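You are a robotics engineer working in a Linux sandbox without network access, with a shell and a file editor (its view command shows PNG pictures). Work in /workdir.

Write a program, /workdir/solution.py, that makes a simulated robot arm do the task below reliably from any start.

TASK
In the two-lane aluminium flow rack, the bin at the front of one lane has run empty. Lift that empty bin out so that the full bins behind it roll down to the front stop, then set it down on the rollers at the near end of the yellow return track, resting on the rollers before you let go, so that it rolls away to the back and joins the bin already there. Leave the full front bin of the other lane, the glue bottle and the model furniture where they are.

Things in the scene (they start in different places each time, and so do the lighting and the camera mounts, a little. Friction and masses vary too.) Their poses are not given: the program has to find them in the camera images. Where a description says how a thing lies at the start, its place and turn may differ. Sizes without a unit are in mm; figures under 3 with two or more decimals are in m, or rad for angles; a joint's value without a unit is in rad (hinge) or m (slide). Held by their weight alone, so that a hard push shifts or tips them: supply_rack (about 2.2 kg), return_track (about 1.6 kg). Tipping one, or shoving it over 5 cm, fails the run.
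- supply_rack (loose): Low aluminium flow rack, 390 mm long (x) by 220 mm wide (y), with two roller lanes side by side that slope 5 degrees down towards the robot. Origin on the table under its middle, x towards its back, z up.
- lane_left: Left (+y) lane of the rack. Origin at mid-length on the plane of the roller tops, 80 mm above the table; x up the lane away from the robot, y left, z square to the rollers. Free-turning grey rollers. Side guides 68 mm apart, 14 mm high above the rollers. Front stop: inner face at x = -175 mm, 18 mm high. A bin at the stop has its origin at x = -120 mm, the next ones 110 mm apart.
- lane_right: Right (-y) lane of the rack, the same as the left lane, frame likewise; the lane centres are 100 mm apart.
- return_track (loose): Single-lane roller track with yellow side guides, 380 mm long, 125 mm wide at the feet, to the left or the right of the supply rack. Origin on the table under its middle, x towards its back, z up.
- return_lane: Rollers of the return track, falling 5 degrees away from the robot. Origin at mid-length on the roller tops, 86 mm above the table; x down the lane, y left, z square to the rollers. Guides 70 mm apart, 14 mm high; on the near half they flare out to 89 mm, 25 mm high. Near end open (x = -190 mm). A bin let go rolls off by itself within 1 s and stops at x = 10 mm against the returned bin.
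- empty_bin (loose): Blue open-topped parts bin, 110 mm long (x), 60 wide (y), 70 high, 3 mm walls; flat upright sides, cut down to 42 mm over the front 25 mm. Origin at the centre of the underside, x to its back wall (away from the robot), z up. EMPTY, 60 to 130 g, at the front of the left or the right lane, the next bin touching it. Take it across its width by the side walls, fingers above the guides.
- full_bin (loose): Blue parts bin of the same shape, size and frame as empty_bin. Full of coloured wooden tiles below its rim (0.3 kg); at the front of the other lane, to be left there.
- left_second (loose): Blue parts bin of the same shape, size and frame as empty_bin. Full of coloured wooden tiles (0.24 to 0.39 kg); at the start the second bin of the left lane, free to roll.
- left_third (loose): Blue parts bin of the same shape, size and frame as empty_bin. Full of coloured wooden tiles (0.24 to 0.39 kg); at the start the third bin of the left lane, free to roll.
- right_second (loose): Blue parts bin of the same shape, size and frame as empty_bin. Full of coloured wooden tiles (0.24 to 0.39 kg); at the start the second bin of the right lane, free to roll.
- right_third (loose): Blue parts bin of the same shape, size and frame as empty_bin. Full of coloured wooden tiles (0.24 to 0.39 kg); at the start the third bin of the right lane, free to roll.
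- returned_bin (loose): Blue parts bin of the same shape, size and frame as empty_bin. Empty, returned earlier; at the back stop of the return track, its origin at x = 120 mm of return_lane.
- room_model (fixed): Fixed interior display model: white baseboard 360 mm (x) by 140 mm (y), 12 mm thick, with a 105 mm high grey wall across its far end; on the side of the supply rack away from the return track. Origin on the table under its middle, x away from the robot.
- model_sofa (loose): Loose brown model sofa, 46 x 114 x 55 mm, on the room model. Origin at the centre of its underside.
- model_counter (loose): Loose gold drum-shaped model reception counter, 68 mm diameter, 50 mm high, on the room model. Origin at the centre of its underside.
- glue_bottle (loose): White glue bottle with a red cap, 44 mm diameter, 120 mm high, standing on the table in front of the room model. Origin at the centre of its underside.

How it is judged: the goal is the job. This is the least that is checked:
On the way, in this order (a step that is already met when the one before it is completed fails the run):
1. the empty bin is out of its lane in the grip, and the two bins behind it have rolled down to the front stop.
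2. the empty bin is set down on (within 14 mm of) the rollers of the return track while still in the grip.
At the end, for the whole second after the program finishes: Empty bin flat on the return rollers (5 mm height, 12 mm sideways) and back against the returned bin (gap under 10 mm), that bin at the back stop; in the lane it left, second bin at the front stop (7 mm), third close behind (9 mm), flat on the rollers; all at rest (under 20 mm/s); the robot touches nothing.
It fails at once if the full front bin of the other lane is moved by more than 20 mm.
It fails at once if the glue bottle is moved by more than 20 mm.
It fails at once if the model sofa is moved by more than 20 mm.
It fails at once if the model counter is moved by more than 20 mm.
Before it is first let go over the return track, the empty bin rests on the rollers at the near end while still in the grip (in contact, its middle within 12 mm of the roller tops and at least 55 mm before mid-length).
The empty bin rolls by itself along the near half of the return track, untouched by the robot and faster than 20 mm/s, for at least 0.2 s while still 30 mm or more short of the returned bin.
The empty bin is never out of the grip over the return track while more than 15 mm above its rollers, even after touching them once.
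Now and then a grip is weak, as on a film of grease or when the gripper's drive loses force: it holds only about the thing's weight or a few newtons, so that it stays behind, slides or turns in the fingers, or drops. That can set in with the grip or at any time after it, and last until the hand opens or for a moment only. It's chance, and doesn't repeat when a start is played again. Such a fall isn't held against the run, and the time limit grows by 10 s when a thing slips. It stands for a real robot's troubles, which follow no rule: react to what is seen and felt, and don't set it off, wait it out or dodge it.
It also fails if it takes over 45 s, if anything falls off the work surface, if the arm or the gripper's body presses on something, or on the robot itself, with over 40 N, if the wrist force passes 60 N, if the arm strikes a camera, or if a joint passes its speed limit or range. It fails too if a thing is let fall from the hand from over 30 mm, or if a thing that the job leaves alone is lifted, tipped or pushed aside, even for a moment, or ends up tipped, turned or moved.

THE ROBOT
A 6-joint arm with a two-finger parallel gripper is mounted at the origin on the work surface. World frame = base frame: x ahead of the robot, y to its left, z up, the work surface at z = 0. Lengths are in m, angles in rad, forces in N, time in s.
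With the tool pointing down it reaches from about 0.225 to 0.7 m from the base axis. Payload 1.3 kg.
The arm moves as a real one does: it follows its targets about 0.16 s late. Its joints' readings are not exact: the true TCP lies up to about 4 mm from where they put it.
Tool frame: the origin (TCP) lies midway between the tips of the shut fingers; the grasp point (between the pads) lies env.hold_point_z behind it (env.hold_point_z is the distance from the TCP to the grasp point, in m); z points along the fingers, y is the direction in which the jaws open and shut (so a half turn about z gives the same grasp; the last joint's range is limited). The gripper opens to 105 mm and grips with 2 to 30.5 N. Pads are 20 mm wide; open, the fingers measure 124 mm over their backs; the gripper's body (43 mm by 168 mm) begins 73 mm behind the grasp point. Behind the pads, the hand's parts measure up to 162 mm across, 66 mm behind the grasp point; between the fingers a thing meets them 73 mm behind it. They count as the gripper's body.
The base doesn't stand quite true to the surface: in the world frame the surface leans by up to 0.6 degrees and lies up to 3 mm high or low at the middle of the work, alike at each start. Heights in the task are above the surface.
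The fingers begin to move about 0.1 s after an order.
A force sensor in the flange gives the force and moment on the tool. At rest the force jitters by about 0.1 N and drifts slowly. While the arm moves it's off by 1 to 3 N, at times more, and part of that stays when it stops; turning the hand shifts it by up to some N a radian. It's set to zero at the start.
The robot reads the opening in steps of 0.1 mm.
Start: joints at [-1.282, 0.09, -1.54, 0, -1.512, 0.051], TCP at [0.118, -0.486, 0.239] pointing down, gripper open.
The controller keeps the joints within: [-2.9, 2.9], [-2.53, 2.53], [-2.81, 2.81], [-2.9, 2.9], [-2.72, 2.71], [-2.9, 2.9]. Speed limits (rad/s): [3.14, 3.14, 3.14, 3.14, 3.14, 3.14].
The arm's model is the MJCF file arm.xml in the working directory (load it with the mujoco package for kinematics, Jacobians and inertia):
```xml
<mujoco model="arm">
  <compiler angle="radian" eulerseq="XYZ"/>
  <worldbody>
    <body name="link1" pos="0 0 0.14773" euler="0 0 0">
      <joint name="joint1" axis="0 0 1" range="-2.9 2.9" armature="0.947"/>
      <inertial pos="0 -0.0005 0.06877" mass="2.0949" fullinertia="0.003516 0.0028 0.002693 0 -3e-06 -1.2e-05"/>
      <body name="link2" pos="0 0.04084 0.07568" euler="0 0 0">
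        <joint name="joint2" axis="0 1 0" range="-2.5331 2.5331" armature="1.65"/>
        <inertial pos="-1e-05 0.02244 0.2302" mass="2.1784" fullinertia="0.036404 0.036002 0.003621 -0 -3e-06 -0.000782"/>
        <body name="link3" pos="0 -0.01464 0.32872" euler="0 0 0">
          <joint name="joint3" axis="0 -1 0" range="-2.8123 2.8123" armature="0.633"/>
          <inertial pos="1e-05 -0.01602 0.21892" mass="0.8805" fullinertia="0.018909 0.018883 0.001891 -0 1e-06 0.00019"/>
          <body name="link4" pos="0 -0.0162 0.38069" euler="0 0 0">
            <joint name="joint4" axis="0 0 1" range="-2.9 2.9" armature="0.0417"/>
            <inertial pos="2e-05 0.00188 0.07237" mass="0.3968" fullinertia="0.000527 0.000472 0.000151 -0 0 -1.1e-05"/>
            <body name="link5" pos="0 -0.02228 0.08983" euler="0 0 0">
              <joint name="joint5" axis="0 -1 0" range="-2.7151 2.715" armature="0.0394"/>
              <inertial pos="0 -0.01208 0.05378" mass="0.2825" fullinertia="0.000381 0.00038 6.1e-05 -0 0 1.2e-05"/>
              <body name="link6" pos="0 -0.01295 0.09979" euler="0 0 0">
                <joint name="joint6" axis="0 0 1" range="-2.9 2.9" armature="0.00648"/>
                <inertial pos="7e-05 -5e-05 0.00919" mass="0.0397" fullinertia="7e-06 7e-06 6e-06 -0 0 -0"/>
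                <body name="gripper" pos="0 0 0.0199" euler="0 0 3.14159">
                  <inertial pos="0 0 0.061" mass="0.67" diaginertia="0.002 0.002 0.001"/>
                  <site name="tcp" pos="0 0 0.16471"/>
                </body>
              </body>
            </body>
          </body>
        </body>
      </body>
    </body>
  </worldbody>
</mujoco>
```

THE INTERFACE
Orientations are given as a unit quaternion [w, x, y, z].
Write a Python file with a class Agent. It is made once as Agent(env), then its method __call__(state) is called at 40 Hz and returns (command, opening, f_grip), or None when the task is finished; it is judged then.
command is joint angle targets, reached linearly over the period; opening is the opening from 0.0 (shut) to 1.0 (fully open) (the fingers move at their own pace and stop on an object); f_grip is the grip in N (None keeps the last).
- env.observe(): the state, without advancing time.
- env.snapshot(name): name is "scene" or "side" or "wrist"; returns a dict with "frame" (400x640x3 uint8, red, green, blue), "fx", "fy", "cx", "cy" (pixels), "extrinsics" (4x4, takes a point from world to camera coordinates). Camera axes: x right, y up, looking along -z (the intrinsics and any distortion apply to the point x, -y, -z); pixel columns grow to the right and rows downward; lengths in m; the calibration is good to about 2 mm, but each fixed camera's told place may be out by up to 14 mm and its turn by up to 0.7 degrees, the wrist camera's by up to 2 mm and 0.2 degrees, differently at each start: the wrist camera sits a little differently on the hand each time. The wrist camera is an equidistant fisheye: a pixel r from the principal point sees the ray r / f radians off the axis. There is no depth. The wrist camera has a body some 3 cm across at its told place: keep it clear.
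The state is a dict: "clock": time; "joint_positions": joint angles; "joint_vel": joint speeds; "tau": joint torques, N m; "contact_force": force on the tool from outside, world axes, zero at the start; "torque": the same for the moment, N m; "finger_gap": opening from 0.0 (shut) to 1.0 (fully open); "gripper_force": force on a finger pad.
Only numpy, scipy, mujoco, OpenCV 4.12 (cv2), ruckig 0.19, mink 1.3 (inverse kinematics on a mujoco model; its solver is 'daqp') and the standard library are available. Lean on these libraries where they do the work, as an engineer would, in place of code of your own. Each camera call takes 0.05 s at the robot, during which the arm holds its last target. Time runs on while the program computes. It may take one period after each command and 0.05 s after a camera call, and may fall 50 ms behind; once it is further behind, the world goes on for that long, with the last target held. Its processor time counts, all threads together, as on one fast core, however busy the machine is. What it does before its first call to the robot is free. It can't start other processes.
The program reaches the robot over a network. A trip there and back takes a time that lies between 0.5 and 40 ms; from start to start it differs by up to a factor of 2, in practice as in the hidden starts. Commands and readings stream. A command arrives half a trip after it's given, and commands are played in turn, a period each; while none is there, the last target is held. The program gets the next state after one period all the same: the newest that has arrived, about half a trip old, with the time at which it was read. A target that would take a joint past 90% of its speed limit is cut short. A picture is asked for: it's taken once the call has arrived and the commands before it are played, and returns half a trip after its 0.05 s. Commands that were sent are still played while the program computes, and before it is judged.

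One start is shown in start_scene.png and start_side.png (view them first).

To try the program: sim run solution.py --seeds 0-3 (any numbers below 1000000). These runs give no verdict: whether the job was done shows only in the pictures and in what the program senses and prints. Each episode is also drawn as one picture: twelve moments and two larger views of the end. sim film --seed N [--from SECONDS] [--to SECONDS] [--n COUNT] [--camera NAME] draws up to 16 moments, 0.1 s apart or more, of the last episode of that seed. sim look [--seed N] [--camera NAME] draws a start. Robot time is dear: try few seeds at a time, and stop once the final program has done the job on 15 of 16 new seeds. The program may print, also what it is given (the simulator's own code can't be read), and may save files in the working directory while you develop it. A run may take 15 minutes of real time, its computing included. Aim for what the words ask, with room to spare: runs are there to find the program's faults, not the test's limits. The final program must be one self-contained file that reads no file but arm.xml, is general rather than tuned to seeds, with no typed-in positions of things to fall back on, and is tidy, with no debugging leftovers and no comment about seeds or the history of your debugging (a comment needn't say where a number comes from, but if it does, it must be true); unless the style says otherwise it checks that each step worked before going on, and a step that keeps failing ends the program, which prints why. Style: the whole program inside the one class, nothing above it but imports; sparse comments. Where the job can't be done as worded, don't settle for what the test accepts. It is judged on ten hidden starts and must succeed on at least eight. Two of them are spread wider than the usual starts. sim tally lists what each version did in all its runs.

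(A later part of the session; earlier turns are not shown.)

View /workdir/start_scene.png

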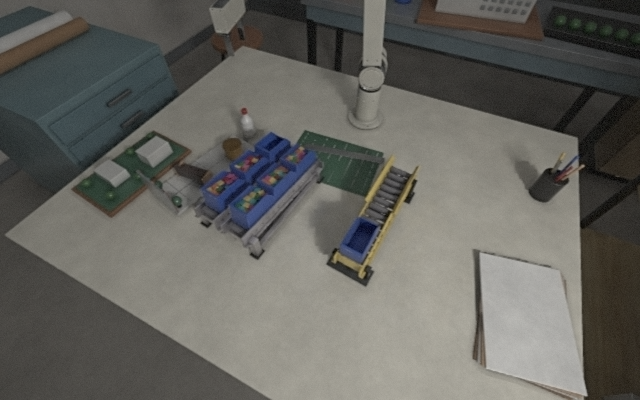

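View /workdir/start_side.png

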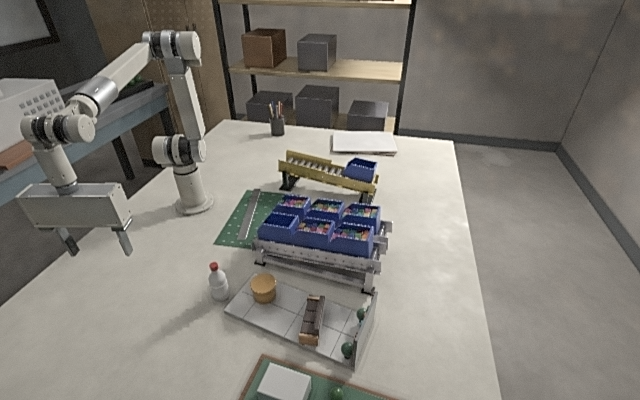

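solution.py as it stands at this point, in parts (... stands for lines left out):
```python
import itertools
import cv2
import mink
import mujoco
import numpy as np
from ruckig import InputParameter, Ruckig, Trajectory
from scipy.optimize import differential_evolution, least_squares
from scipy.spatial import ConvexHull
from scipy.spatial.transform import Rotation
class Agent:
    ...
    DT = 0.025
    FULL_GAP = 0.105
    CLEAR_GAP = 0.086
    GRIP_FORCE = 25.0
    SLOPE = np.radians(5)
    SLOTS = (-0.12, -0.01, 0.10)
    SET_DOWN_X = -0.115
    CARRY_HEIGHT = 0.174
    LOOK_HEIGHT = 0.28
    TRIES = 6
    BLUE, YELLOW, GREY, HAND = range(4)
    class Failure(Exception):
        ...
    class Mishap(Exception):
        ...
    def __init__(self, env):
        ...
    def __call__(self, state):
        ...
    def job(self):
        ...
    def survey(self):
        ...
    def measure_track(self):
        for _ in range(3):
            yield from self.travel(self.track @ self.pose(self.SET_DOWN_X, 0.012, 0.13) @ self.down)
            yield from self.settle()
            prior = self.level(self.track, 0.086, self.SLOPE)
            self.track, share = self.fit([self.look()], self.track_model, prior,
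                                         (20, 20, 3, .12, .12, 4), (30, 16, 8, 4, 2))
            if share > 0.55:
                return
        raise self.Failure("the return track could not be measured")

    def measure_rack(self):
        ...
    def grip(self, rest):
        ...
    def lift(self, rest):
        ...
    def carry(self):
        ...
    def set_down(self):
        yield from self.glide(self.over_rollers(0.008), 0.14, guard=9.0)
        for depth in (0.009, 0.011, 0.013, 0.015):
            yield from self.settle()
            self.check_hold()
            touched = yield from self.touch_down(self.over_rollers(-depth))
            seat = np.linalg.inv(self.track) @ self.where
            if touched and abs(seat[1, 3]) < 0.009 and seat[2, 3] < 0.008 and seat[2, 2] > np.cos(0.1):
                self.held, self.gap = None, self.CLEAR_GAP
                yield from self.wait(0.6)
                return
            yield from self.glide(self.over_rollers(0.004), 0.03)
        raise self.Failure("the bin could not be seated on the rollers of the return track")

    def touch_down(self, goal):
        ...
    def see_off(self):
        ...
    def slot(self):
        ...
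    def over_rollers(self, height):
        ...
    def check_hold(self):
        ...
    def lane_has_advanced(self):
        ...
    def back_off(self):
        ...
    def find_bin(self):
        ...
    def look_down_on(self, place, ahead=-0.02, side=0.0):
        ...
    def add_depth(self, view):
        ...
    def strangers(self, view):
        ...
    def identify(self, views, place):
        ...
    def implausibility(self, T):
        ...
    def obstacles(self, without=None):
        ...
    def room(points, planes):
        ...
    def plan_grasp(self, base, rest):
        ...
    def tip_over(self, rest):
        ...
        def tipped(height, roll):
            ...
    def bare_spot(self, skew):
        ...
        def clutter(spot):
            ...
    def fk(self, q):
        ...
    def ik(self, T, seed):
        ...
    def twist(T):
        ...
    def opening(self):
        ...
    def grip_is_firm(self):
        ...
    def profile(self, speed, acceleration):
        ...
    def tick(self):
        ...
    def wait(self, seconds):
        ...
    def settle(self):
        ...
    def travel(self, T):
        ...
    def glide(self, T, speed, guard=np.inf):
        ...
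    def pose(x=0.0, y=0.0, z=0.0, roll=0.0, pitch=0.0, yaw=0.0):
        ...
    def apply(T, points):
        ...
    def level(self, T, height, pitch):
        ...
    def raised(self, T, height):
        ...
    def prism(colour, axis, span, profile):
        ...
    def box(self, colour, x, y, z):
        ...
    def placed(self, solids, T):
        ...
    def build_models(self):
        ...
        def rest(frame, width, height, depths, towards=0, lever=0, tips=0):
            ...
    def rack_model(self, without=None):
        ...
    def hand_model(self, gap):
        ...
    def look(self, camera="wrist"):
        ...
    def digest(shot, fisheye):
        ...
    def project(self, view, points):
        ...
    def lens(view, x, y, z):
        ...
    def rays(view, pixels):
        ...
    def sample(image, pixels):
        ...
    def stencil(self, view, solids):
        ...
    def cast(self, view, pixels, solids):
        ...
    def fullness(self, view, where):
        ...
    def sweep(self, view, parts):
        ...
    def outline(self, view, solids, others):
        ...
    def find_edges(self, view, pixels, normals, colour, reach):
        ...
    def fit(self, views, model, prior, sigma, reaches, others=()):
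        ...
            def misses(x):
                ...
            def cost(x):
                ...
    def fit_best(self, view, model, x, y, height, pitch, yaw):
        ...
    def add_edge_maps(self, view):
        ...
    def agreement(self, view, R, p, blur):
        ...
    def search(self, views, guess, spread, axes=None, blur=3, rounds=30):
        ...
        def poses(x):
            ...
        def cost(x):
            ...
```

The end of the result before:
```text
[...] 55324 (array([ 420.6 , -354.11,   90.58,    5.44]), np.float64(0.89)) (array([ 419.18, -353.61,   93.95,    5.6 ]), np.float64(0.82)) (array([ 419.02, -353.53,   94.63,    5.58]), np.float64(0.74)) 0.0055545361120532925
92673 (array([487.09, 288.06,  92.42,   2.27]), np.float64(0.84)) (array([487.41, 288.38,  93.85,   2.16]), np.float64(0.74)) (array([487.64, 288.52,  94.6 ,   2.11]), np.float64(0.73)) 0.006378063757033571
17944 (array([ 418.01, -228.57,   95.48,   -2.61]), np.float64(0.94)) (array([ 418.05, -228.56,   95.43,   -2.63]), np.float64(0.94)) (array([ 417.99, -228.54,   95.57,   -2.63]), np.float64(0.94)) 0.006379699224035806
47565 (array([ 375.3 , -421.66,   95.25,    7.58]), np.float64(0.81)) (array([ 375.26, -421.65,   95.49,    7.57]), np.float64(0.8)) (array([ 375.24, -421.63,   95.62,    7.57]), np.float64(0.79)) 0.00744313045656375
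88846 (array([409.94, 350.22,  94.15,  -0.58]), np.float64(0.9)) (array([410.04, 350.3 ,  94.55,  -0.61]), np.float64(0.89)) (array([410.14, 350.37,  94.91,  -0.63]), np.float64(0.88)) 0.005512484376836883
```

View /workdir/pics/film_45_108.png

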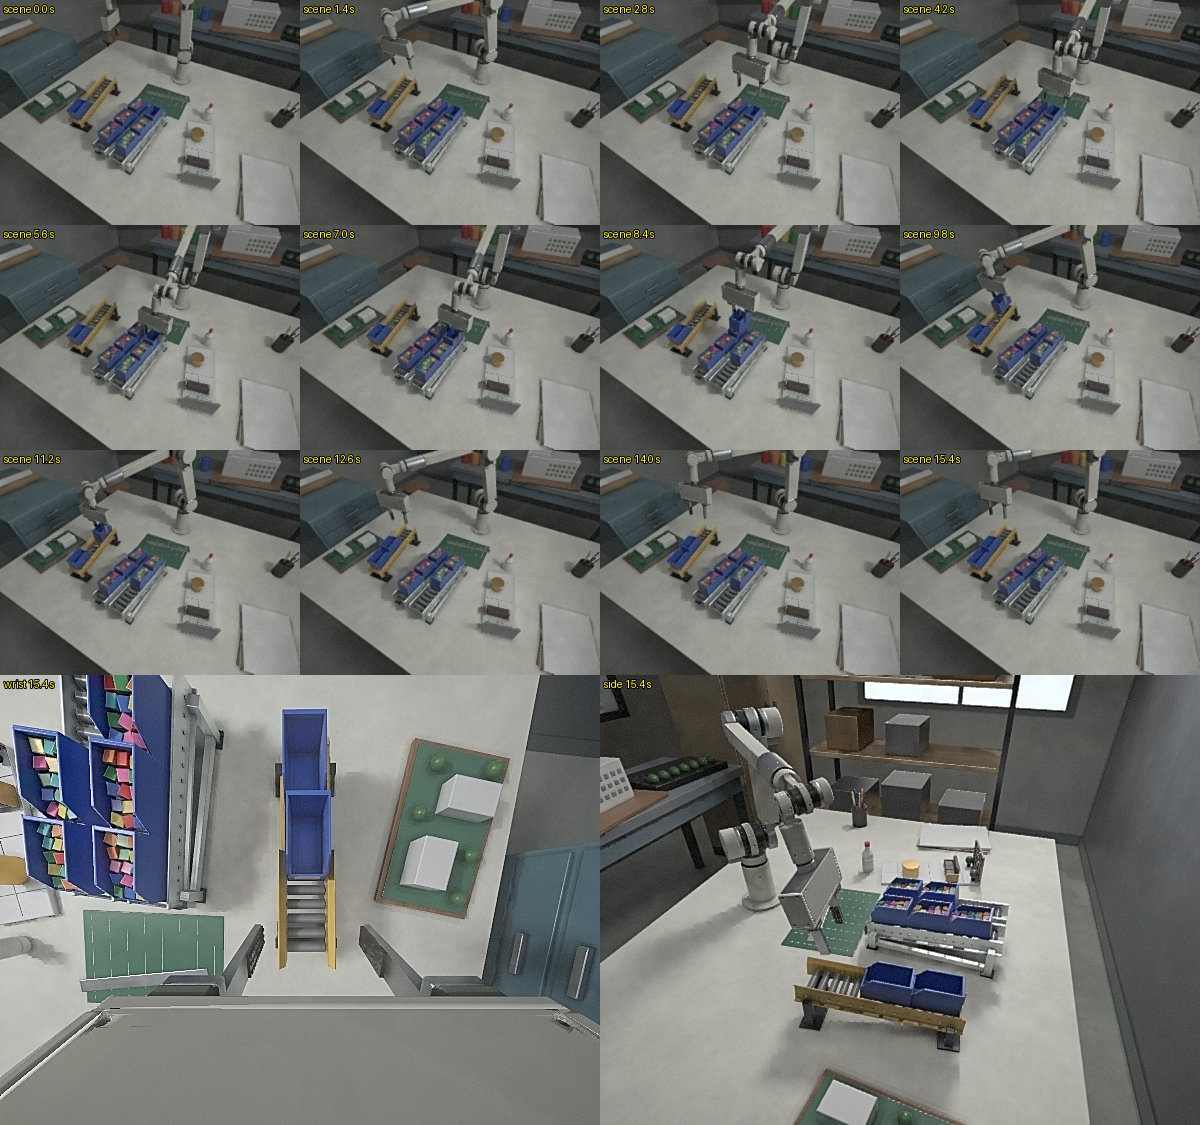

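```bash
cd /workdir; python - <<'E'
s=open('solution.py').read()
def rep(a,b):
    global s
    assert s.count(a)==1,(a,s.count(a));s=s.replace(a,b)
rep("(20, 20, 3, .12, .12, 4), (30, 16, 8, 4, 2))\n            if share > 0.55","(20, 20, 1, .12, .12, 4), (30, 16, 8, 4, 2))\n            if share > 0.45")
rep("self.over_rollers(0.008), 0.14","self.over_rollers(0.009), 0.14")
rep("seat[2, 3] < 0.008","seat[2, 3] < 0.009")
open('solution.py','w').write(s)
E
sed -n 1,400p solution.py; awk 'length>120{print FILENAME": "FNR}' solution.py; wc -l solution.py; python -m pyflakes solution.py 2>&1 | head
```

```bash
cd /workdir; sed -n '400,$p' solution.py
```

```text
import itertools

import cv2
import mink
import mujoco
import numpy as np
from ruckig import InputParameter, Ruckig, Trajectory
from scipy.optimize import differential_evolution, least_squares
from scipy.spatial import ConvexHull
from scipy.spatial.transform import Rotation


class Agent:
    """Moves the empty bin from the flow rack to the return track.

    The job is a generator that yields once a control period. Poses are 4x4 matrices in metres;
    shapes and search ranges are given in mm and degrees.
    """

    DT = 0.025
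    FULL_GAP = 0.105
    CLEAR_GAP = 0.086
    GRIP_FORCE = 25.0
    SLOPE = np.radians(5)
    SLOTS = (-0.12, -0.01, 0.10)
    SET_DOWN_X = -0.115
    CARRY_HEIGHT = 0.174
    LOOK_HEIGHT = 0.28
    TRIES = 6
    BLUE, YELLOW, GREY, HAND = range(4)

    class Failure(Exception):
        """The job can't go on."""

    class Mishap(Exception):
        """The bin has to be found and picked up anew."""

    def __init__(self, env):
        self.env = env
        self.arm = mink.Configuration(mujoco.MjModel.from_xml_path("arm.xml"))
        self.reach = mink.FrameTask("tcp", "site", position_cost=1.0, orientation_cost=0.3)
        self.down = self.pose(roll=np.pi)
        self.build_models()
        self.state = self.q = self.mount = None
        self.rack = self.track = self.lane = self.overview = None
        self.where = None  # the bin in the world, as last known
        self.held = None  # the bin in the tool frame, while it is gripped
        self.gap = self.FULL_GAP
        self.force = np.zeros(3)
        self.steps = self.job()

    def __call__(self, state):
        self.state = state
        self.force += 0.5 * (state["contact_force"] - self.force)
        if self.q is None:
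            self.q = np.array(state["joint_positions"])
        try:
            next(self.steps)
        except StopIteration:
            return None
        except self.Failure as reason:
            print("Stopped:", reason)
            return None
        return self.q.copy(), self.gap / self.FULL_GAP, self.GRIP_FORCE

    # The job

    def job(self):
        self.survey()
        yield from self.measure_track()
        yield from self.measure_rack()
        for attempt in range(self.TRIES):
            try:
                if attempt:
                    yield from self.find_bin()
                rest = max(self.rests, key=lambda r: (self.where @ r["frame"])[2, 2] - 0.3 * r["tips"])
                yield from self.grip(rest)
                yield from self.lift(rest)
                if rest["tips"]:
                    yield from self.tip_over(rest)
                    continue
                yield from self.carry()
                yield from self.set_down()
                yield from self.see_off()
                print("Done: the empty bin has joined the returned bin.")
                return
            except self.Mishap as reason:
                print("Trying again:", reason)
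                yield from self.back_off()
        raise self.Failure(f"the bin was not delivered in {self.TRIES} tries")

    def survey(self):
        """Rough poses of the rack and the track from the fixed cameras."""
        self.overview = view = self.look("scene")
        x, y, yaw = self.sweep(view, [(view["maps"][self.BLUE], -0.01, 0.115, (0.17, 0.33))])
        self.rack, share = self.fit_best(view, self.rack_model(), x, y, 0.08, -self.SLOPE, yaw)
        view["rack"] = self.rack
        if share < 0.25:
            raise self.Failure("the rack was not found")
        for view in (view, self.look("side")):
            away = 1 - cv2.dilate(self.stencil(view, self.placed(self.rack_model(), self.rack)), np.ones((11, 11)))
            blue, yellow = (away * np.clip(2 * m, 0, 1) for m in view["maps"])
            x, y, yaw = self.sweep(view, [(yellow, 0, 0.09, (0.11, 0.38)), (blue, 0.12, 0.11, (0.07, 0.12))])
            self.track, share = self.fit_best(view, self.track_model, x, y, 0.086, self.SLOPE, yaw)
            if share > 0.3:
                return
        raise self.Failure("the return track was not found")

    def measure_track(self):
        for _ in range(3):
            yield from self.travel(self.track @ self.pose(self.SET_DOWN_X, 0.012, 0.13) @ self.down)
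            yield from self.settle()
            prior = self.level(self.track, 0.086, self.SLOPE)
            self.track, share = self.fit([self.look()], self.track_model, prior,
                                         (20, 20, 1, .12, .12, 4), (30, 16, 8, 4, 2))
            if share > 0.45:
                return
        raise self.Failure("the return track could not be measured")

    def measure_rack(self):
        for _ in range(3):
            yield from self.travel(self.rack @ self.pose(-0.11, 0.012, 0.17) @ self.down)
            yield from self.settle()
            view = self.look()
            self.rack, share = self.fit([view], self.rack_model(), self.level(self.rack, 0.08, -self.SLOPE),
                                        (20, 20, 3, .12, .12, 4), (24, 14, 8, 4, 3))
            left, right = (self.fullness(view, self.rack @ self.pose(self.SLOTS[0], y)) for y in (0.05, -0.05))
            if share < 0.35 or min(left, right) > 0.15 or abs(left - right) < 0.2:
                continue
            self.lane = 0.05 if left < right else -0.05
            yield from self.glide(self.slot() @ self.pose(0.004, 0, 0.113) @ self.down, 0.3)
            yield from self.settle()
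            others = self.placed(self.rack_model(without=(self.SLOTS[0], self.lane)), self.rack)
            self.where, share = self.fit([view, self.look()], self.bin, self.slot(),
                                         (4, 4, 3, .12, .12, 3), (8, 4, 2, 2), others)
            if share > 0.35:
                return
        raise self.Failure("no single empty bin was made out at the front of the rack")

    def grip(self, rest):
        grasp, held = self.plan_grasp(self.where @ rest["frame"], rest)
        self.gap = self.CLEAR_GAP
        above = grasp @ self.pose(z=-0.06)
        if np.allclose(self.fk(self.q), above, atol=0.04):
            yield from self.wait(0.2)
        else:
            yield from self.travel(self.raised(above, 0.22))
            yield from self.glide(above, 0.3)
            yield from self.wait(0.25)
        if (yield from self.glide(grasp, 0.09, guard=9.0)):
            raise self.Mishap("the hand met something on its way to the bin")
        yield from self.settle()
        self.gap = 0.0
        for _ in range(30):
            yield from self.tick()
            if self.grip_is_firm():
                break
        yield from self.wait(0.1)
        if abs(self.opening() - rest["width"]) > 0.006 or not self.grip_is_firm():
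            raise self.Mishap("the fingers did not close firmly on the bin")
        self.held = held
        self.check_hold()

    def lift(self, rest):
        """Try the grip with a small lift, then raise the bin clear of everything."""
        grasp, where, held = self.fk(self.q), self.where, self.held
        base = where @ rest["frame"]
        up = base[:3, 2] if base[2, 2] > 0.98 else np.array([0, 0, 1.0])
        # In its lane the bin is eased off the front stop, so that it doesn't scrape up it.
        in_lane = np.linalg.norm(self.slot()[:3, 3] - base[:3, 3]) < 0.015
        caught = yield from self.glide(self.pose(*0.014 * up + 0.002 * in_lane * base[:3, 0]) @ grasp, 0.1, guard=10.0)
        yield from self.wait(0.2)
        self.check_hold()
        sound = not caught and self.held[2, 3] - held[2, 3] < 0.006 and self.grip_is_firm()
        clear = max(self.CARRY_HEIGHT, base[2, 3] + 0.03)
        while sound:
            rise = clear - self.apply(self.where, self.block[0]["corners"])[:, 2].min()
            if rise < 0.012:
                return
            caught = yield from self.glide(self.pose(*rise * up) @ self.fk(self.q), 0.25, guard=10.0)
            yield from self.wait(0.2)
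            self.check_hold()
            sound = not caught and self.fk(self.q)[2, 3] < clear + 0.15
        yield from self.glide(grasp, 0.05, guard=4.0)
        yield from self.wait(0.2)
        self.where = where
        raise self.Mishap("the bin did not come up with the hand")

    def carry(self):
        yield from self.travel(self.over_rollers(0.08))
        for _ in range(6):
            if self.lane_has_advanced():
                break
            yield from self.wait(0.5)
        else:
            raise self.Failure("the full bins have not rolled down to the front stop")
        self.check_hold()

    def set_down(self):
        yield from self.glide(self.over_rollers(0.009), 0.14, guard=9.0)
        for depth in (0.009, 0.011, 0.013, 0.015):
            yield from self.settle()
            self.check_hold()
            touched = yield from self.touch_down(self.over_rollers(-depth))
            seat = np.linalg.inv(self.track) @ self.where
            if touched and abs(seat[1, 3]) < 0.009 and seat[2, 3] < 0.009 and seat[2, 2] > np.cos(0.1):
                self.held, self.gap = None, self.CLEAR_GAP
                yield from self.wait(0.6)
                return
            yield from self.glide(self.over_rollers(0.004), 0.03)
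        raise self.Failure("the bin could not be seated on the rollers of the return track")

    def touch_down(self, goal):
        """Lower the bin until it bears; a weak grip shows that by sliding rather than by force."""
        free, held = self.force[2], self.held
        yield from self.glide(goal, 0.014, guard=2.5)
        yield from self.wait(0.25)
        held_up = self.fk(self.state["joint_positions"])[2, 3] - self.fk(self.q)[2, 3]
        bearing = self.force[2] - free > 2.0 and held_up > 0.001
        self.check_hold()
        return bearing or held[2, 3] - self.held[2, 3] > 0.004

    def see_off(self):
        yield from self.glide(self.pose(z=0.06) @ self.fk(self.q), 0.2)
        yield from self.travel(self.track @ self.pose(self.SET_DOWN_X, 0, 0.15, pitch=-0.3) @ self.down)
        yield from self.settle()
        home = self.track @ self.pose(0.01)
        sightings = 0
        for _ in range(5):
            self.where, score = self.search([self.look()], home, (40, 8, 3, 1, 1, 6))
            arrived = score > 0.3 and np.linalg.norm((self.where - home)[:2, 3]) < 0.01
            sightings = sightings + 1 if arrived else 0
            if sightings == 2:
                return
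            yield from self.wait(0.7)
        raise self.Mishap("the bin has not rolled up to the returned bin")

    def slot(self):
        return self.rack @ self.pose(self.SLOTS[0], self.lane)

    def over_rollers(self, height):
        return self.track @ self.pose(self.SET_DOWN_X, 0, height) @ np.linalg.inv(self.held)

    def check_hold(self):
        """Measure how the bin sits in the hand: it can slide between the pads and turn about the jaws' axis."""
        view = self.look()
        self.where = view["tool"] @ self.held
        if abs(self.held[1, 1]) < 0.7:
            return  # gripped by floor and rim, it shows too little of itself
        found = []
        for spread, rounds, favour in (((3, 2.5, 3, 0.2, 4, 0.2), 10, 0.04), ((20, 2.5, 28, 0.2, 30, 0.2), 30, 0.0)):
            seen = self.search([view], self.where, spread, rounds=rounds)[0]
            seen, score = self.search([view], seen, (2.5, 1, 3, 0.1, 3, 0.1), blur=1, rounds=10)
            found.append((score + favour, seen))
        score, seen = max(found, key=lambda f: f[0])
        if score > 0.25:
            self.where, self.held = seen, np.linalg.inv(view["tool"]) @ seen

    def lane_has_advanced(self):
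        """Whether the rollers on which the third bin stood are bare."""
        view = self.look("scene")
        x, y = np.meshgrid(np.linspace(0.075, 0.16, 14), self.lane + np.linspace(-0.015, 0.015, 5))
        pixels = self.project(view, self.apply(self.overview["rack"], np.dstack([x, y, 0 * x + 0.014])))
        return (self.sample(view["maps"][self.BLUE], pixels) > 0.3).mean() < 0.12

    # Recovery

    def back_off(self):
        self.held, self.gap = None, self.CLEAR_GAP
        yield from self.wait(0.4)
        if self.fk(self.q)[2, 3] < 0.2:
            yield from self.glide(self.fk(self.q) @ self.pose(z=-0.04), 0.2)
        yield from self.glide(self.raised(self.fk(self.q), self.LOOK_HEIGHT - 0.02), 0.3)

    def find_bin(self):
        """Find the bin, however it lies, starting from where it is expected."""
        self.gap = self.FULL_GAP
        last = self.apply(self.where, np.array([0, 0, 0.035]))
        view = yield from self.look_down_on(last)
        seen, score = self.search([view], self.where, (25, 25, 8, 2, 2, 15), np.eye(3))
        seen, score = self.search([view], seen, (3, 3, 4, 1, 1, 3), np.eye(3), blur=1, rounds=12)
        if score - self.implausibility(seen) > (1.3 if seen[2, 2] > 0.7 else 1.0):  # upright, it shows more edges
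            self.where = seen
            return
        places = [0.5 * last, self.track[:3, 3], self.rack[:3, 3]]
        while not len(view["strangers"]):
            if not places:
                raise self.Failure("the bin is lost from sight")
            view = yield from self.look_down_on(places.pop(0))
        ray = view["strangers"].mean(0)
        place = view["origin"] + ray * (0.08 - view["origin"][2]) / ray[2]
        views = [(yield from self.look_down_on(place, 0.05, -0.06)), (yield from self.look_down_on(place, -0.04, 0.04))]
        if not all(len(view["strangers"]) for view in views):
            raise self.Mishap("the bin was not seen clearly")
        self.where, score = self.identify(views, place)
        if score < 0.9:
            raise self.Mishap("the way the bin lies is unclear")

    def look_down_on(self, place, ahead=-0.02, side=0.0):
        azimuth, radius = np.arctan2(place[1], place[0]), np.clip(np.hypot(*place[:2]) + ahead, 0.25, 0.64)
        yield from self.travel(self.pose(yaw=azimuth) @ self.pose(radius, side, self.LOOK_HEIGHT) @ self.down)
        yield from self.wait(0.3)
        view = self.look()
        view["strangers"] = self.strangers(view)
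        self.add_depth(view)
        return view

    def add_depth(self, view):
        pixels = np.dstack(np.meshgrid(np.arange(0, 640, 4), np.arange(0, 400, 4)))
        solids = self.placed(self.rack_guides, self.rack) + self.placed(self.track_model, self.track)
        depth = self.cast(view, pixels.reshape(-1, 2), solids)[1]
        view["depth"] = cv2.erode(np.minimum(depth, 1).reshape(pixels.shape[:2]).astype(np.float32), np.ones((2, 2)))

    def strangers(self, view):
        """Rays to the largest patch of blue that the other bins and the hand don't account for."""
        known = [s for x in self.SLOTS for y in (-0.05, 0.05)
                 for s in self.placed(self.bin[1:], self.rack @ self.pose(x, y))]
        known += self.placed(self.block, self.track @ self.pose(0.12)) + view["hand"]
        blue = (view["maps"][self.BLUE] > 0.4) & (cv2.dilate(self.stencil(view, known), np.ones((5, 5))) == 0)
        count, labels, stats, _ = cv2.connectedComponentsWithStats(
            cv2.morphologyEx(blue.astype(np.uint8), cv2.MORPH_OPEN, np.ones((7, 7))))
        areas = stats[1:, cv2.CC_STAT_AREA]
        if count < 2 or areas.max() < 500:
            return np.empty((0, 3))
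        pixels = np.argwhere(labels == 1 + areas.argmax())[:, ::-1]
        return self.rays(view, np.random.default_rng(0).choice(pixels, 80))

    def identify(self, views, place):
        """Best pose from three families of guesses: flat on the table, askew, and as it was carried."""
        world, middle = np.eye(3), self.pose(z=0.035)
        rays = views[-1]["strangers"]
        along = np.linalg.eigh(np.cov((rays[:, :2] / rays[:, 2:]).T))[1][:, 1]
        found = []
        for rest, turn in itertools.product(self.rests, (0, np.pi)):
            heading = self.pose(*place[:2], yaw=np.arctan2(along[1], along[0]) + turn)
            flat = heading @ np.linalg.inv(rest["frame"])
            found.append(self.search(views, flat, (30, 30, 4, 1, 1, 90 if rest["on_end"] else 25), world, rounds=12))
            if not rest["on_end"]:
                found.append(self.search(views, self.pose(z=0.07) @ flat, (25, 25, 65, 45, 25, 20),
                                         heading[:3, :3], rounds=15))
        for height, pitch in itertools.product((0.12, 0.17), (-0.6, 0)):
            carried = self.level(self.where, 0, pitch)
            carried[:3, 3] = *place[:2], height
            found.append(self.search(views, carried @ np.linalg.inv(middle), (45, 25, 30, 25, 25, 15), rounds=18))
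        found.sort(key=lambda f: self.implausibility(f[0]) / 3 - f[1])
        found = [self.search(views, T, (10, 10, 15, 10, 10, 8), world, rounds=15) for T, _ in found[:5]]
        found = [self.search(views, T, (3, 3, 6, 4, 4, 3), world, blur=1, rounds=12) for T, _ in found]
        return max(((T, score - self.implausibility(T)) for T, score in found), key=lambda f: f[1])

    def implausibility(self, T):
        """Penalty for a bin that sinks into the things around it or floats above them."""
        room = self.room(self.apply(T, self.block[0]["points"]), self.obstacles(without=(self.SLOTS[0], self.lane)))
        return 15 * max(abs(room) - 0.005, 0)

    def obstacles(self, without=None):
        solids = self.placed(self.rack_model(without) + self.rack_body, self.rack)
        solids += self.placed(self.track_model + self.track_feet, self.track) + self.table_and_base
        return np.array([s["planes"] for s in solids])

    @staticmethod
    def room(points, planes):
        return (planes[..., :3] @ points.T + planes[..., 3:]).max(1).min()

    def plan_grasp(self, base, rest):
        """The most nearly standard grasp from above that keeps the hand clear; also the bin in that grasp."""
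        options = []
        for depth, x, pitch, roll, turn in itertools.product(
                rest["depths"], (0.004, -0.012, 0.024), (0, -0.45, 0.45), (0, -0.25, 0.25), (0, np.pi)):
            tip = self.pose(x, 0, rest["height"] - depth)
            attitude = self.pose(pitch=pitch) @ self.pose(yaw=turn) @ self.down
            grasp = base @ tip @ self.pose(roll=roll) @ attitude
            wrist = np.linalg.norm(grasp[:2, 3] - 0.285 * grasp[:2, 2])
            if abs(self.twist(grasp)) < 2.6 and grasp[2, 2] < -0.6 and 0.19 < wrist < 0.73:
                price = (400 * (rest["depths"][0] - depth) + 150 * abs(x - 0.004) + 6 * abs(pitch) + 20 * abs(roll)
                         + 20 * (1 + grasp[2, 2]) + turn)
                options.append((price, grasp, np.linalg.inv(rest["frame"] @ tip @ attitude)))
        hand = np.vstack([s["points"] for s in self.hand_model(self.CLEAR_GAP) + self.hand_body])
        planes, best, best_price = self.obstacles(), None, np.inf
        for price, grasp, held in sorted(options, key=lambda option: option[0]):
            if price >= best_price:
                break
            room = self.room(self.apply(grasp, hand), planes)
            price += 3000 * max(0.006 - room, 0)
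            if room > -0.001 and price < best_price:
                best, best_price = (grasp, held), price
        if best is None:
            raise self.Failure("the bin lies where the hand can't take it")
        return best

    def tip_over(self, rest):
        """Stand a fallen bin on one edge on the bare table, past its balance, and let it settle."""
        spot = self.bare_spot(0.85 if rest["on_end"] else 0.0)

        def tipped(height, roll):
            return spot @ self.pose(z=height, roll=roll) @ rest["edge"] @ np.linalg.inv(rest["frame"])

        hand, roll = np.linalg.inv(self.held), rest["tips"]
        while (tipped(0, roll) @ hand)[2, 2] > -0.35:
            roll -= 0.05
        yield from self.travel(tipped(self.CARRY_HEIGHT, 0) @ hand)
solution.py: 419
solution.py: 591
solution.py: 613
848 solution.py
```

```text
        yield from self.travel(tipped(self.CARRY_HEIGHT, 0) @ hand)
        yield from self.glide(tipped(0.018, roll) @ hand, 0.3, guard=15.0)
        yield from self.wait(0.3)
        yield from self.glide(tipped(-0.016, roll) @ hand, 0.025, guard=2.5)
        self.where, self.held, self.gap = tipped(0, np.pi / 2), None, rest["width"] + 0.014
        yield from self.wait(0.35)
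        yield from self.glide(self.fk(self.q) @ self.pose(z=-0.02 - rest["depths"][0]), 0.12)
        yield from self.glide(self.raised(self.fk(self.q), 0.15), 0.3)

    def bare_spot(self, skew):
        """Frame, y towards the robot, on the patch of table beyond the track that looked plainest at the start."""
        near_end = self.apply(self.track, np.array([-0.19, 0, 0]))
        start = np.arctan2(near_end[1], near_end[0])
        x, y = np.meshgrid(np.arange(-0.1, 0.11, 0.01), np.arange(-0.24, 0.09, 0.01))

        def clutter(spot):
            pixels = self.project(self.overview, self.apply(spot, np.dstack([x, y, 0 * x])))
            return self.sample(self.overview["image"], pixels).std((0, 1)).sum()

        return min((self.pose(yaw=start + np.sign(start) * turn) @ self.pose(0.31, yaw=np.pi / 2 + np.sign(start) * skew)
                    for turn in np.arange(0.55, 1.0, 0.05)), key=clutter)

    # Motion

    def fk(self, q):
        self.arm.update(np.asarray(q))
        return self.arm.get_transform_frame_to_world("tcp", "site").as_matrix()

    def ik(self, T, seed):
        self.arm.update(seed)
        self.reach.set_target(mink.SE3.from_matrix(T))
        for _ in range(40):
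            step = mink.solve_ik(self.arm, [self.reach], 1.0, "daqp", damping=1e-6)
            self.arm.integrate_inplace(step, 0.4 / max(abs(step).max(), 0.4))
            if abs(step).max() < 2e-3:
                break
        if np.linalg.norm(self.reach.compute_error(self.arm)) > 2e-3:
            raise self.Failure("a pose is out of the arm's reach")
        return self.arm.q

    @staticmethod
    def twist(T):
        """About the angle of the last joint at a tool pose."""
        return (np.arctan2(T[1, 3], T[0, 3]) - np.arctan2(T[0, 1], -T[1, 1]) + np.pi) % (2 * np.pi) - np.pi

    def opening(self):
        return self.state["finger_gap"] * self.FULL_GAP

    def grip_is_firm(self):
        return self.state["gripper_force"] > 0.6 * self.GRIP_FORCE

    def profile(self, speed, acceleration):
        """Jerk-limited progress from 0 to 1, one value a period."""
        limits, path = InputParameter(1), Trajectory(1)
        limits.current_position, limits.target_position = [0.0], [1.0]
        limits.max_velocity, limits.max_acceleration, limits.max_jerk = [speed], [acceleration], [8 * acceleration]
        Ruckig(1).calculate(limits, path)
        times = np.arange(self.DT, path.duration + self.DT, self.DT)
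        return [path.at_time(min(t, path.duration))[0][0] for t in times]

    def tick(self):
        yield
        if self.held is not None:
            if self.opening() < 0.05:
                raise self.Mishap("the bin has slipped out of the fingers")
            self.where = self.fk(self.state["joint_positions"]) @ self.held

    def wait(self, seconds):
        for _ in range(round(seconds / self.DT)):
            yield from self.tick()

    def settle(self):
        for _ in range(24):
            yield from self.tick()
            if abs(self.state["joint_positions"] - self.q).max() < 0.0015:
                return

    def travel(self, T):
        """Joint-space move, for open space."""
        seed = np.array([np.arctan2(T[1, 3], T[0, 3]), 0.1, -1.6, 0, -1.45, np.clip(self.twist(T), -2.8, 2.8)])
        start, goal = self.q, self.ik(T, seed)
        span = max((abs(goal - start) * [1, 1.2, 1.2, 0.75, 0.75, 0.75]).max(), 1e-3)
        speed, acceleration = (1.7, 6.0) if self.held is None else (1.3, 3.0)
        for u in self.profile(speed / span, acceleration / span):
            self.q = start + u * (goal - start)
            yield from self.tick()

    def glide(self, T, speed, guard=np.inf):
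        """Straight-line move; returns True if the vertical force changed by over `guard` newtons and cut it short."""
        start, free = self.fk(self.q), self.force[2]
        shift = T[:3, 3] - start[:3, 3]
        turn = Rotation.from_matrix(T[:3, :3] @ start[:3, :3].T).as_rotvec()
        span = max(np.linalg.norm(shift), 0.2 * np.linalg.norm(turn), 1e-4)
        for u in self.profile(speed / span, (2.0 if self.held is None else 1.0) / span):
            step = self.pose(*start[:3, 3] + u * shift)
            step[:3, :3] = Rotation.from_rotvec(u * turn).as_matrix() @ start[:3, :3]
            self.q = self.ik(step, self.q)
            yield from self.tick()
            if abs(self.force[2] - free) > guard:
                if speed > 0.03:
                    self.q = np.array(self.state["joint_positions"])  # the target has run on ahead of the arm
                return True
        return False

    # Geometry

    @staticmethod
    def pose(x=0.0, y=0.0, z=0.0, roll=0.0, pitch=0.0, yaw=0.0):
        T = np.eye(4)
        T[:3, :3] = Rotation.from_euler("xyz", [roll, pitch, yaw]).as_matrix()
        T[:3, 3] = x, y, z
        return T

    @staticmethod
    def apply(T, points):
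        return points @ T[:3, :3].T + T[:3, 3]

    def level(self, T, height, pitch):
        return self.pose(T[0, 3], T[1, 3], height, 0, pitch, np.arctan2(T[1, 0], T[0, 0]))

    def raised(self, T, height):
        return self.pose(z=max(height - T[2, 3], 0)) @ T

    @staticmethod
    def prism(colour, axis, span, profile):
        """Convex solid: a profile drawn out along an axis, with points on its edges."""
        ends = [np.insert(np.array(profile, float), axis, s, axis=1) / 1000 for s in span]
        edges = list(zip(*ends)) + [e for end in ends for e in zip(end, np.roll(end, 1, 0))]
        points, tangents = [], []
        for a, b in edges:
            length = np.linalg.norm(b - a)
            count = int(length / 0.005)
            points += [a + (b - a) * (i + 0.5) / count for i in range(count)]
            tangents += [(b - a) / length] * count
        planes = np.unique(ConvexHull(np.vstack(ends)).equations.round(7) + 0.0, axis=0)
        return dict(colour=colour, planes=np.resize(planes, (7, 4)), corners=np.vstack(ends),
                    points=np.array(points), tangents=np.array(tangents))

    def box(self, colour, x, y, z):
        return self.prism(colour, 0, x, [(y[0], z[0]), (y[1], z[0]), (y[1], z[1]), (y[0], z[1])])

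    def placed(self, solids, T):
        inverse = np.linalg.inv(T)
        return [dict(colour=s["colour"], planes=s["planes"] @ inverse, corners=self.apply(T, s["corners"]),
                     points=self.apply(T, s["points"]), tangents=s["tangents"] @ T[:3, :3].T)
                for s in solids]

    def build_models(self):
        side = [(-55, 0), (55, 0), (55, 70), (-30, 70), (-55, 42)]
        self.block = [self.prism(self.BLUE, 1, (-30, 30), side)]
        self.bin = [self.box(self.BLUE, (-55, 55), (-30, 30), (0, 3)),
                    self.box(self.BLUE, (-55, -52), (-30, 30), (0, 42)),
                    self.box(self.BLUE, (52, 55), (-30, 30), (0, 70)),
                    self.prism(self.BLUE, 1, (-30, -27), side), self.prism(self.BLUE, 1, (27, 30), side)]
        self.rack_guides = [self.box(self.GREY, (-180, -175), (-90, 90), (-25, 18))] + [
            self.box(self.GREY, (-195, 195), (y + 34 * s, y + 37 * s), (-25, 14)) for y in (-50, 50) for s in (-1, 1)]
        self.rack_body = [self.box(self.GREY, (-195, 195), (-102, 102), (-90, -20))]
        self.track_model = [self.box(self.GREY, (-180, 180), (-35, 35), (-20, -2))]
        self.track_model += self.placed(self.block, self.pose(0.12))
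        for s in (-1, 1):
            flare = [(35 * s, 14), (36.5 * s, 13), (45.5 * s, 24.3), (44.3 * s, 25.3)]
            self.track_model += [self.box(self.YELLOW, (-190, 190), (35 * s, 38 * s), (-28, 14)),
                                 self.box(self.YELLOW, (-190, 190), (35 * s, 46 * s), (-28, -26)),
                                 self.prism(self.YELLOW, 0, (-190, 0), flare)]
        self.track_feet = [self.box(self.GREY, (x - 10, x + 10), (-58, 58), (-100, -10)) for x in (-155, 155)]
        self.table_and_base = [self.box(self.GREY, (-200, 900), (-700, 700), (-50, 0)),
                               self.box(self.GREY, (-70, 70), (-70, 70), (0, 300))]
        self.finger = [self.box(self.HAND, (-11, 11), (-5.5, 5.5), (-85, 1))]
        self.housing = [self.box(self.HAND, (-15, 15), (y, y + 29), (-160, -85)) for y in range(-87, 87, 29)]
        self.hand_body = [self.box(self.HAND, (-22, 22), (-84, 84), (-100, -84)),
                          self.box(self.HAND, (-15, 15), (-73, 73), (-84, -77)),
                          self.box(self.HAND, (55, 93), (-30, 8), (-165, -126))]

        # The bin's visible edges, each with the normals of its two faces, and points inside its outline.
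        X, Y, Z, ramp = *np.eye(3), np.array([-0.75, 0, 0.66])
        creases = [((55, -30, 70), (55, 30, 70), X, Z), ((48, -27, 70), (48, 27, 70), Z, Z),
                   ((-55, -30, 42), (-55, 30, 42), -X, Z),
                   ((55, -30, 0), (55, 30, 0), X, -Z), ((-55, -30, 0), (-55, 30, 0), -X, -Z)]
        for s in (-1, 1):
            y, out = 30 * s, s * Y
            creases += [((-30, y, 70), (12, y, 70), out, Z), ((12, y, 70), (55, y, 70), out, Z),
                        ((-30, 27 * s, 70), (48, 27 * s, 70), Z, Z), ((-55, y, 42), (-30, y, 70), out, ramp),
                        ((-55, y, 0), (0, y, 0), out, -Z), ((0, y, 0), (55, y, 0), out, -Z),
                        ((55, y, 0), (55, y, 70), out, X), ((-55, y, 0), (-55, y, 42), out, -X)]
            creases += [((-52, 27 * s, 3), (52, 27 * s, 3), Z, Z), ((52, 27 * s, 3), (52, 27 * s, 60), Z, Z),
                        ((-52, 27 * s, 3), (-52, 27 * s, 42), Z, Z), ((52 * s, -27, 3), (52 * s, 27, 3), Z, Z)]
        a, b, *faces = (np.array(c, float) for c in zip(*creases))
        self.creases = np.float32(a[:, None] + (b - a)[:, None] * np.linspace(0.08, 0.92, 5)[:, None]) / 1000
        self.crease_faces = np.float32(faces)
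        self.inside = a[:, 2] == 3
        self.inner_rim = (faces[0] == faces[1]).all(1) & ~self.inside
        core = [p for p in itertools.product(np.linspace(-46, 46, 5), (-23, 0, 23), (8, 35, 62)) if p[0] > -30 or p[2] < 50]
        self.probes = np.vstack([self.creases.reshape(-1, 3), np.float32(core) / 1000])

        # The ways it can lie. Each has a frame on the lower face with the jaws along y, and the
        # direction in that frame and the angle by which tipping brings it nearer to upright.
        def rest(frame, width, height, depths, towards=0, lever=0, tips=0):
            return dict(frame=frame, width=width, height=height, depths=depths, tips=tips, on_end=height > 0.1,
                        edge=self.pose(y=lever) @ self.pose(yaw=-np.radians(towards + 90)))

        deep, shallow = (0.032, 0.024, 0.016, 0.011), (0.016, 0.011)
        self.rests = [rest(np.eye(4), 0.06, 0.07, deep),
                      rest(self.pose(0, 0.03, 0.035, roll=np.pi / 2), 0.07, 0.06, shallow, -90, 0.035, 1.0),
                      rest(self.pose(0, -0.03, 0.035, roll=-np.pi / 2), 0.07, 0.06, shallow, 90, 0.035, 1.0),
                      rest(self.pose(0, 0, 0.07, roll=np.pi), 0.06, 0.07, shallow, 90, 0.03, 0.95),
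                      rest(self.pose(0.055, 0, 0.035, pitch=-np.pi / 2), 0.06, 0.11, deep, 180, 0.035, 1.15),
                      rest(self.pose(-0.055, 0, 0.035, pitch=np.pi / 2), 0.06, 0.11, deep, 0, 0.035, 1.15)]

    def rack_model(self, without=None):
        return self.rack_guides + [s for x in self.SLOTS for y in (-0.05, 0.05) if (x, y) != without
                                   for s in self.placed(self.block, self.pose(x, y))]

    def hand_model(self, gap):
        return self.housing + [s for y in (-1, 1) for s in self.placed(self.finger, self.pose(y=y * (gap / 2 + 0.0055)))]

    # Vision

    def look(self, camera="wrist"):
        view = self.digest(self.env.snapshot(camera), camera == "wrist")
        view["tool"] = self.fk(self.state["joint_positions"])
        if camera == "wrist":
            if self.mount is None:
                self.mount = view["E"] @ self.fk(self.env.observe()["joint_positions"])
            view["tool"] = np.linalg.inv(view["E"]) @ self.mount
        view["hand"] = self.placed(self.hand_model(self.opening()), view["tool"])
        return view

    @staticmethod
    def digest(shot, fisheye):
        """A white-balanced picture with its camera and its blue and yellow maps."""
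        image = shot["frame"].astype(np.float32)
        pixels = image[::4, ::4].reshape(-1, 3)
        white = pixels[pixels.min(1) >= np.percentile(pixels.min(1), 70)].mean(0)
        image *= white.mean() / white
        r, g, b = cv2.split(cv2.GaussianBlur(image, (0, 0), 0.7))
        top, low = np.maximum(r, g), np.minimum(r, g) - b
        level = np.maximum(top, b) + 12
        blue = (b - top) / level
        yellow = np.minimum(low, 2 * low - 1.2 * abs(r - g)) / level
        E = np.array(shot["extrinsics"])
        return dict(image=image, E=E, origin=np.linalg.inv(E)[:3, 3], fisheye=fisheye, warmth=-blue,
                    f=np.array([shot["fx"], -shot["fy"]]), c=np.array([shot["cx"], shot["cy"]]),
                    maps=[np.clip((blue - 0.04) / 0.26, 0, 1), np.clip((yellow - 0.07) / 0.26, 0, 1)])

    def project(self, view, points):
        return self.lens(view, *np.moveaxis(self.apply(view["E"], points), -1, 0))

    @staticmethod
    def lens(view, x, y, z):
        if view["fisheye"]:
            r = np.sqrt(x * x + y * y) + 1e-9
            scale = np.arctan2(r, -z) / r
        else:
            scale = 1 / np.maximum(-z, 1e-3)
        (fx, fy), (cx, cy) = view["f"].tolist(), view["c"].tolist()
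        return np.stack([cx + fx * scale * x, cy + fy * scale * y], -1)

    @staticmethod
    def rays(view, pixels):
        a = (pixels - view["c"]) / view["f"]
        r = np.linalg.norm(a, axis=-1, keepdims=True) + 1e-12
        angle = r if view["fisheye"] else np.arctan(r)
        return np.concatenate([a / r * np.sin(angle), -np.cos(angle)], -1) @ view["E"][:3, :3]

    @staticmethod
    def sample(image, pixels):
        return cv2.remap(image, pixels.astype(np.float32), None, cv2.INTER_LINEAR)

    def stencil(self, view, solids):
        mask = np.zeros(view["image"].shape[:2], np.uint8)
        for solid in solids:
            cv2.fillConvexPoly(mask, cv2.convexHull(self.project(view, solid["points"]).round().astype(np.int32)), 1)
        return mask

    def cast(self, view, pixels, solids):
        """Colour of the first solid that each pixel sees (-1 for none) and its distance."""
        rays = self.rays(view, pixels).T.astype(np.float32)
        colour, depth = np.full(len(pixels), -1), np.full(len(pixels), np.inf)
        for solid in solids:
            planes = solid["planes"].astype(np.float32)
            slope = planes[:, :3] @ rays + 1e-12
            t = -(planes[:, :3] @ view["origin"].astype(np.float32) + planes[:, 3])[:, None] / slope
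            enter, leave = np.where(slope < 0, t, 0).max(0), np.where(slope > 0, t, np.inf).min(0)
            hit = (enter < leave) & (enter < depth)
            colour[hit], depth[hit] = solid["colour"], enter[hit]
        return colour, depth

    def fullness(self, view, where):
        """Share of a bin's mouth that shows coloured tiles."""
        x, y = np.meshgrid(np.linspace(-0.03, 0.04, 12), np.linspace(-0.018, 0.018, 7))
        pixels = self.project(view, self.apply(where, np.dstack([x, y, 0 * x + 0.055])))
        return (self.sample(view["warmth"], pixels) > 0.1).mean()

    def sweep(self, view, parts):
        """Place and turn on the table at which each part's rectangle best covers that part's mask."""
        cell = 0.005
        u, v = np.meshgrid(np.arange(-0.7, 0.7, cell), np.arange(-0.5, 0.5, cell))
        best = (-1, 0, 0, 0)
        for yaw in np.radians(np.arange(-48, 49, 4)):
            x, y = 0.5 + v * np.cos(yaw) - u * np.sin(yaw), v * np.sin(yaw) + u * np.cos(yaw)
            cover = 1.0 * (x > 0.2) * (x < 0.9) * (abs(y) < 0.62)
            for mask, ahead, height, size in parts:
                points = np.dstack([x + ahead * np.cos(yaw), y + ahead * np.sin(yaw), 0 * x + height])
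                plan = cv2.blur(self.sample(mask, self.project(view, points)), [round(s / cell) | 1 for s in size])
                cover *= cv2.GaussianBlur(plan, (0, 0), 2)
            i = np.unravel_index(cover.argmax(), cover.shape)
            best = max(best, (cover[i], x[i], y[i], yaw))
        return best[1:]

    def outline(self, view, solids, others):
        """Edge points of the solids at which their colour ends in the picture, with outward normals."""
        drawn = [s for s in solids if s["colour"] <= self.YELLOW]
        points, tangents = (np.vstack([s[key] for s in drawn]) for key in ("points", "tangents"))
        colour = np.concatenate([[s["colour"]] * len(s["points"]) for s in drawn])
        pixels = self.project(view, points)
        seen = ((pixels > 4) & (pixels < [635, 395])).all(1)
        points, tangents, colour, pixels = points[seen], tangents[seen], colour[seen], pixels[seen]
        along = self.project(view, points + 1e-4 * tangents) - pixels
        normals = along[:, ::-1] * [1, -1] / (np.linalg.norm(along, axis=1, keepdims=True) + 1e-12)
        steps = np.array([-3, -0.4, 0.4, 3])[:, None, None]
        hit, depth = (a.reshape(4, len(points)) for a in self.cast(
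            view, (pixels + steps * normals).reshape(-1, 2), solids + others + view["hand"]))
        own = hit == colour
        visible = np.minimum(depth[1], depth[2]) > np.linalg.norm(points - view["origin"], axis=1) - 0.012
        keep = (own[1] != own[2]) & ~np.where(own[1], own[3], own[0]) & visible & (hit != self.HAND).all(0)
        normals[own[2]] *= -1
        return points[keep], pixels[keep], normals[keep], colour[keep]

    def find_edges(self, view, pixels, normals, colour, reach):
        """Offset along each normal to where the colour ends, and whether it was found."""
        s = np.arange(-reach - 4, reach + 4.1, 0.5)
        lines = pixels[:, None] + s[:, None] * normals[:, None]
        tint = np.where(colour[:, None] == self.BLUE, *(self.sample(m, lines) for m in view["maps"]))
        drop = tint[:, :-10] - tint[:, 10:]
        s = s[5:-5]
        rgb = self.sample(view["image"], lines)
        sharp = np.linalg.norm(rgb[:, 6:-4] - rgb[:, 4:-6], axis=2)
        merit = np.maximum(drop, 0) ** 2 * np.sqrt(sharp + 1) * np.exp(-0.5 * (s / (reach + 1)) ** 2)
        best = np.clip(merit.argmax(1), 1, len(s) - 2)
        rows = np.arange(len(best))
        a, b, c = (merit[rows, best + k] for k in (-1, 0, 1))
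        offset = s[best] + np.clip(0.25 * (a - c) / (a - 2 * b + c - 1e-9), -0.5, 0.5)
        return offset, drop[rows, best] > 0.25

    def fit(self, views, model, prior, sigma, reaches, others=()):
        """Pose at which the model's outline lies on the colour edges, and the share of it that does."""
        sigma = np.array(sigma) * np.repeat([1e-3, np.pi / 180], 3)
        x, T, share = np.zeros(6), prior, 0.0
        for reach in reaches:
            matches, total = [], 0
            for view in views:
                points, pixels, normals, colour = self.outline(view, self.placed(model, T), list(others))
                total += len(points)
                if len(points):
                    offset, ok = self.find_edges(view, pixels, normals, colour, reach)
                    matches.append((view, self.apply(np.linalg.inv(T), points[ok]), normals[ok],
                                    (pixels * normals).sum(1)[ok] + offset[ok]))
            if sum(len(m[1]) for m in matches) < 10:
                return T, 0.0

            def misses(x):
                T = prior @ self.pose(*x * sigma)
                return np.concatenate([(self.project(view, self.apply(T, points)) * normals).sum(1) - goal
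                                       for view, points, normals, goal in matches])

            def cost(x):
                e = misses(x) / (0.25 * reach)
                return np.r_[0.7 * np.sign(e) * np.sqrt(np.log1p(e * e)), x]

            x = least_squares(cost, x, method="lm", max_nfev=60, ftol=1e-4).x
            T, share = prior @ self.pose(*x * sigma), (abs(misses(x)) < 1.5).sum() / max(total, 100)
        return T, share

    def fit_best(self, view, model, x, y, height, pitch, yaw):
        fits = [self.fit([view], model, self.pose(x, y, height, 0, pitch, yaw + turn),
                         (30, 30, 1, .1, .1, 15), (12, 8, 5, 3)) for turn in (-0.15, 0, 0.15)]
        return max(fits, key=lambda fit: fit[1])

    def add_edge_maps(self, view):
        """Edge directions near blue, as doubled-angle vectors, and where no bin can be."""
        soft = cv2.GaussianBlur(view["image"], (0, 0), 0.9)
        gx, gy = (cv2.Sobel(soft, cv2.CV_32F, *d, scale=1 / 8) for d in ((1, 0), (0, 1)))
        field = np.dstack([(gx * gx - gy * gy).sum(2), 2 * (gx * gy).sum(2)])
        strength = np.sqrt(np.linalg.norm(field, axis=2)) + 1e-6
        blue = np.clip(2 * view["maps"][self.BLUE], 0, 1)
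        ridge = cv2.Canny(*((16 * g).astype(np.int16) for g in (gx, gy)), 20, 40, L2gradient=True) > 0
        field *= (ridge * cv2.dilate(blue, np.ones((5, 5))) / (strength * (strength + 5)))[..., None]
        view["fields"] = {blur: cv2.GaussianBlur(field, (0, 0), blur) * 2.2 * blur for blur in (3, 1)}
        view["not_blue"] = cv2.GaussianBlur((1 - blue) * (1 - self.stencil(view, view["hand"])), (0, 0), 1.5)

    def agreement(self, view, R, p, blur):
        """How well bins at many poses (R, p) agree with a picture."""
        count, on_edges = len(R), self.creases.size // 3
        eye = np.einsum("kji,kj->ki", R, view["origin"] - p).astype(np.float32)
        R = R.astype(np.float32)
        seen = (view["E"][:3, :3].astype(np.float32) @ R) @ (self.probes.T - eye[:, :, None])
        pixels = self.lens(view, *seen.transpose(1, 0, 2))
        shown = np.ones(pixels.shape[:2], np.float32)
        if "depth" in view:
            shown *= np.sqrt((seen * seen).sum(1)) < self.sample(view["depth"], pixels / 4) + 0.01
        score = -2 * (self.sample(view["not_blue"], pixels[:, on_edges:]) * shown[:, on_edges:]).mean(1)

        # An outer edge shows if one of its faces does; an inner one, if it is seen through the mouth.
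        sight = eye[:, None] - self.creases[:, 2]
        facing = np.einsum("kei,fei->fke", sight, self.crease_faces).max(0) / np.linalg.norm(sight, axis=2)
        shown = shown[:, :on_edges].reshape(count, len(self.creases), -1) * np.clip(facing / 0.15, 0, 1)[..., None]
        x, y, z = self.creases[self.inside].transpose(2, 0, 1)
        ex, ey, ez = eye.T[..., None, None]
        t = (0.07 - z) / np.maximum(ez - z, 1e-6)
        shown[:, self.inside] *= 0.6 * (abs(y + t * (ey - y)) < 0.024) * (abs(x + t * (ex - x) + 0.007) < 0.052)
        if blur > 1:
            shown[:, self.inner_rim] *= 0.2  # blurred, it would borrow from the outer rim

        at = pixels[:, :on_edges].reshape(*shown.shape, 2)
        u, v = (at[:, :, -1] - at[:, :, 0]).transpose(2, 0, 1)[..., None]
        length = np.hypot(u, v) + 1e-6
        field = self.sample(view["fields"][blur], pixels[:, :on_edges]).reshape(at.shape)
        response = field[..., 0] * ((v * v - u * u) / length ** 2) - field[..., 1] * (2 * u * v / length ** 2)
        response = np.minimum(response, 0.7) - np.where(self.inside, 0.08, 0.2)[:, None]
        perimeter = 0.35 * view["f"][0] / np.linalg.norm(eye - [0, 0, 0.035], axis=1)
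        score += (response * length * shown).mean(2).sum(1) / perimeter

        if len(view.get("strangers", ())):
            rays = R.transpose(0, 2, 1) @ view["strangers"].T.astype(np.float32) + 1e-9
            a, b = ((np.float32(c) - eye)[..., None] / rays for c in ((-0.055, -0.03, 0), (0.055, 0.03, 0.07)))
            score += (np.minimum(a, b).max(1) < np.maximum(a, b).min(1)).mean(1)
        return score

    def search(self, views, guess, spread, axes=None, blur=3, rounds=30):
        """The bin's pose of best agreement within a spread about a guess (along its own or given axes)."""
        for view in views:
            if "fields" not in view:
                self.add_edge_maps(view)
        axes = guess[:3, :3] if axes is None else axes
        middle = np.array([0, 0, 0.035])

        def poses(x):
            R = axes @ Rotation.from_euler("xyz", x[:, 3:], degrees=True).as_matrix() @ axes.T @ guess[:3, :3]
            return R, self.apply(guess, middle) + x[:, :3] @ axes.T / 1000 - R @ middle

        def cost(x):
            return -np.mean([self.agreement(view, *poses(x.T), blur) for view in views], axis=0)

        best = differential_evolution(cost, [(-s, s) for s in spread], x0=np.zeros(6), maxiter=rounds, popsize=12,
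                                      tol=0, mutation=(0.3, 0.8), recombination=0.9, rng=0, polish=False,
                                      vectorized=True, updating="deferred")
        T = np.eye(4)
        (T[:3, :3],), (T[:3, 3],) = poses(best.x[None])
        return T, -best.fun
```

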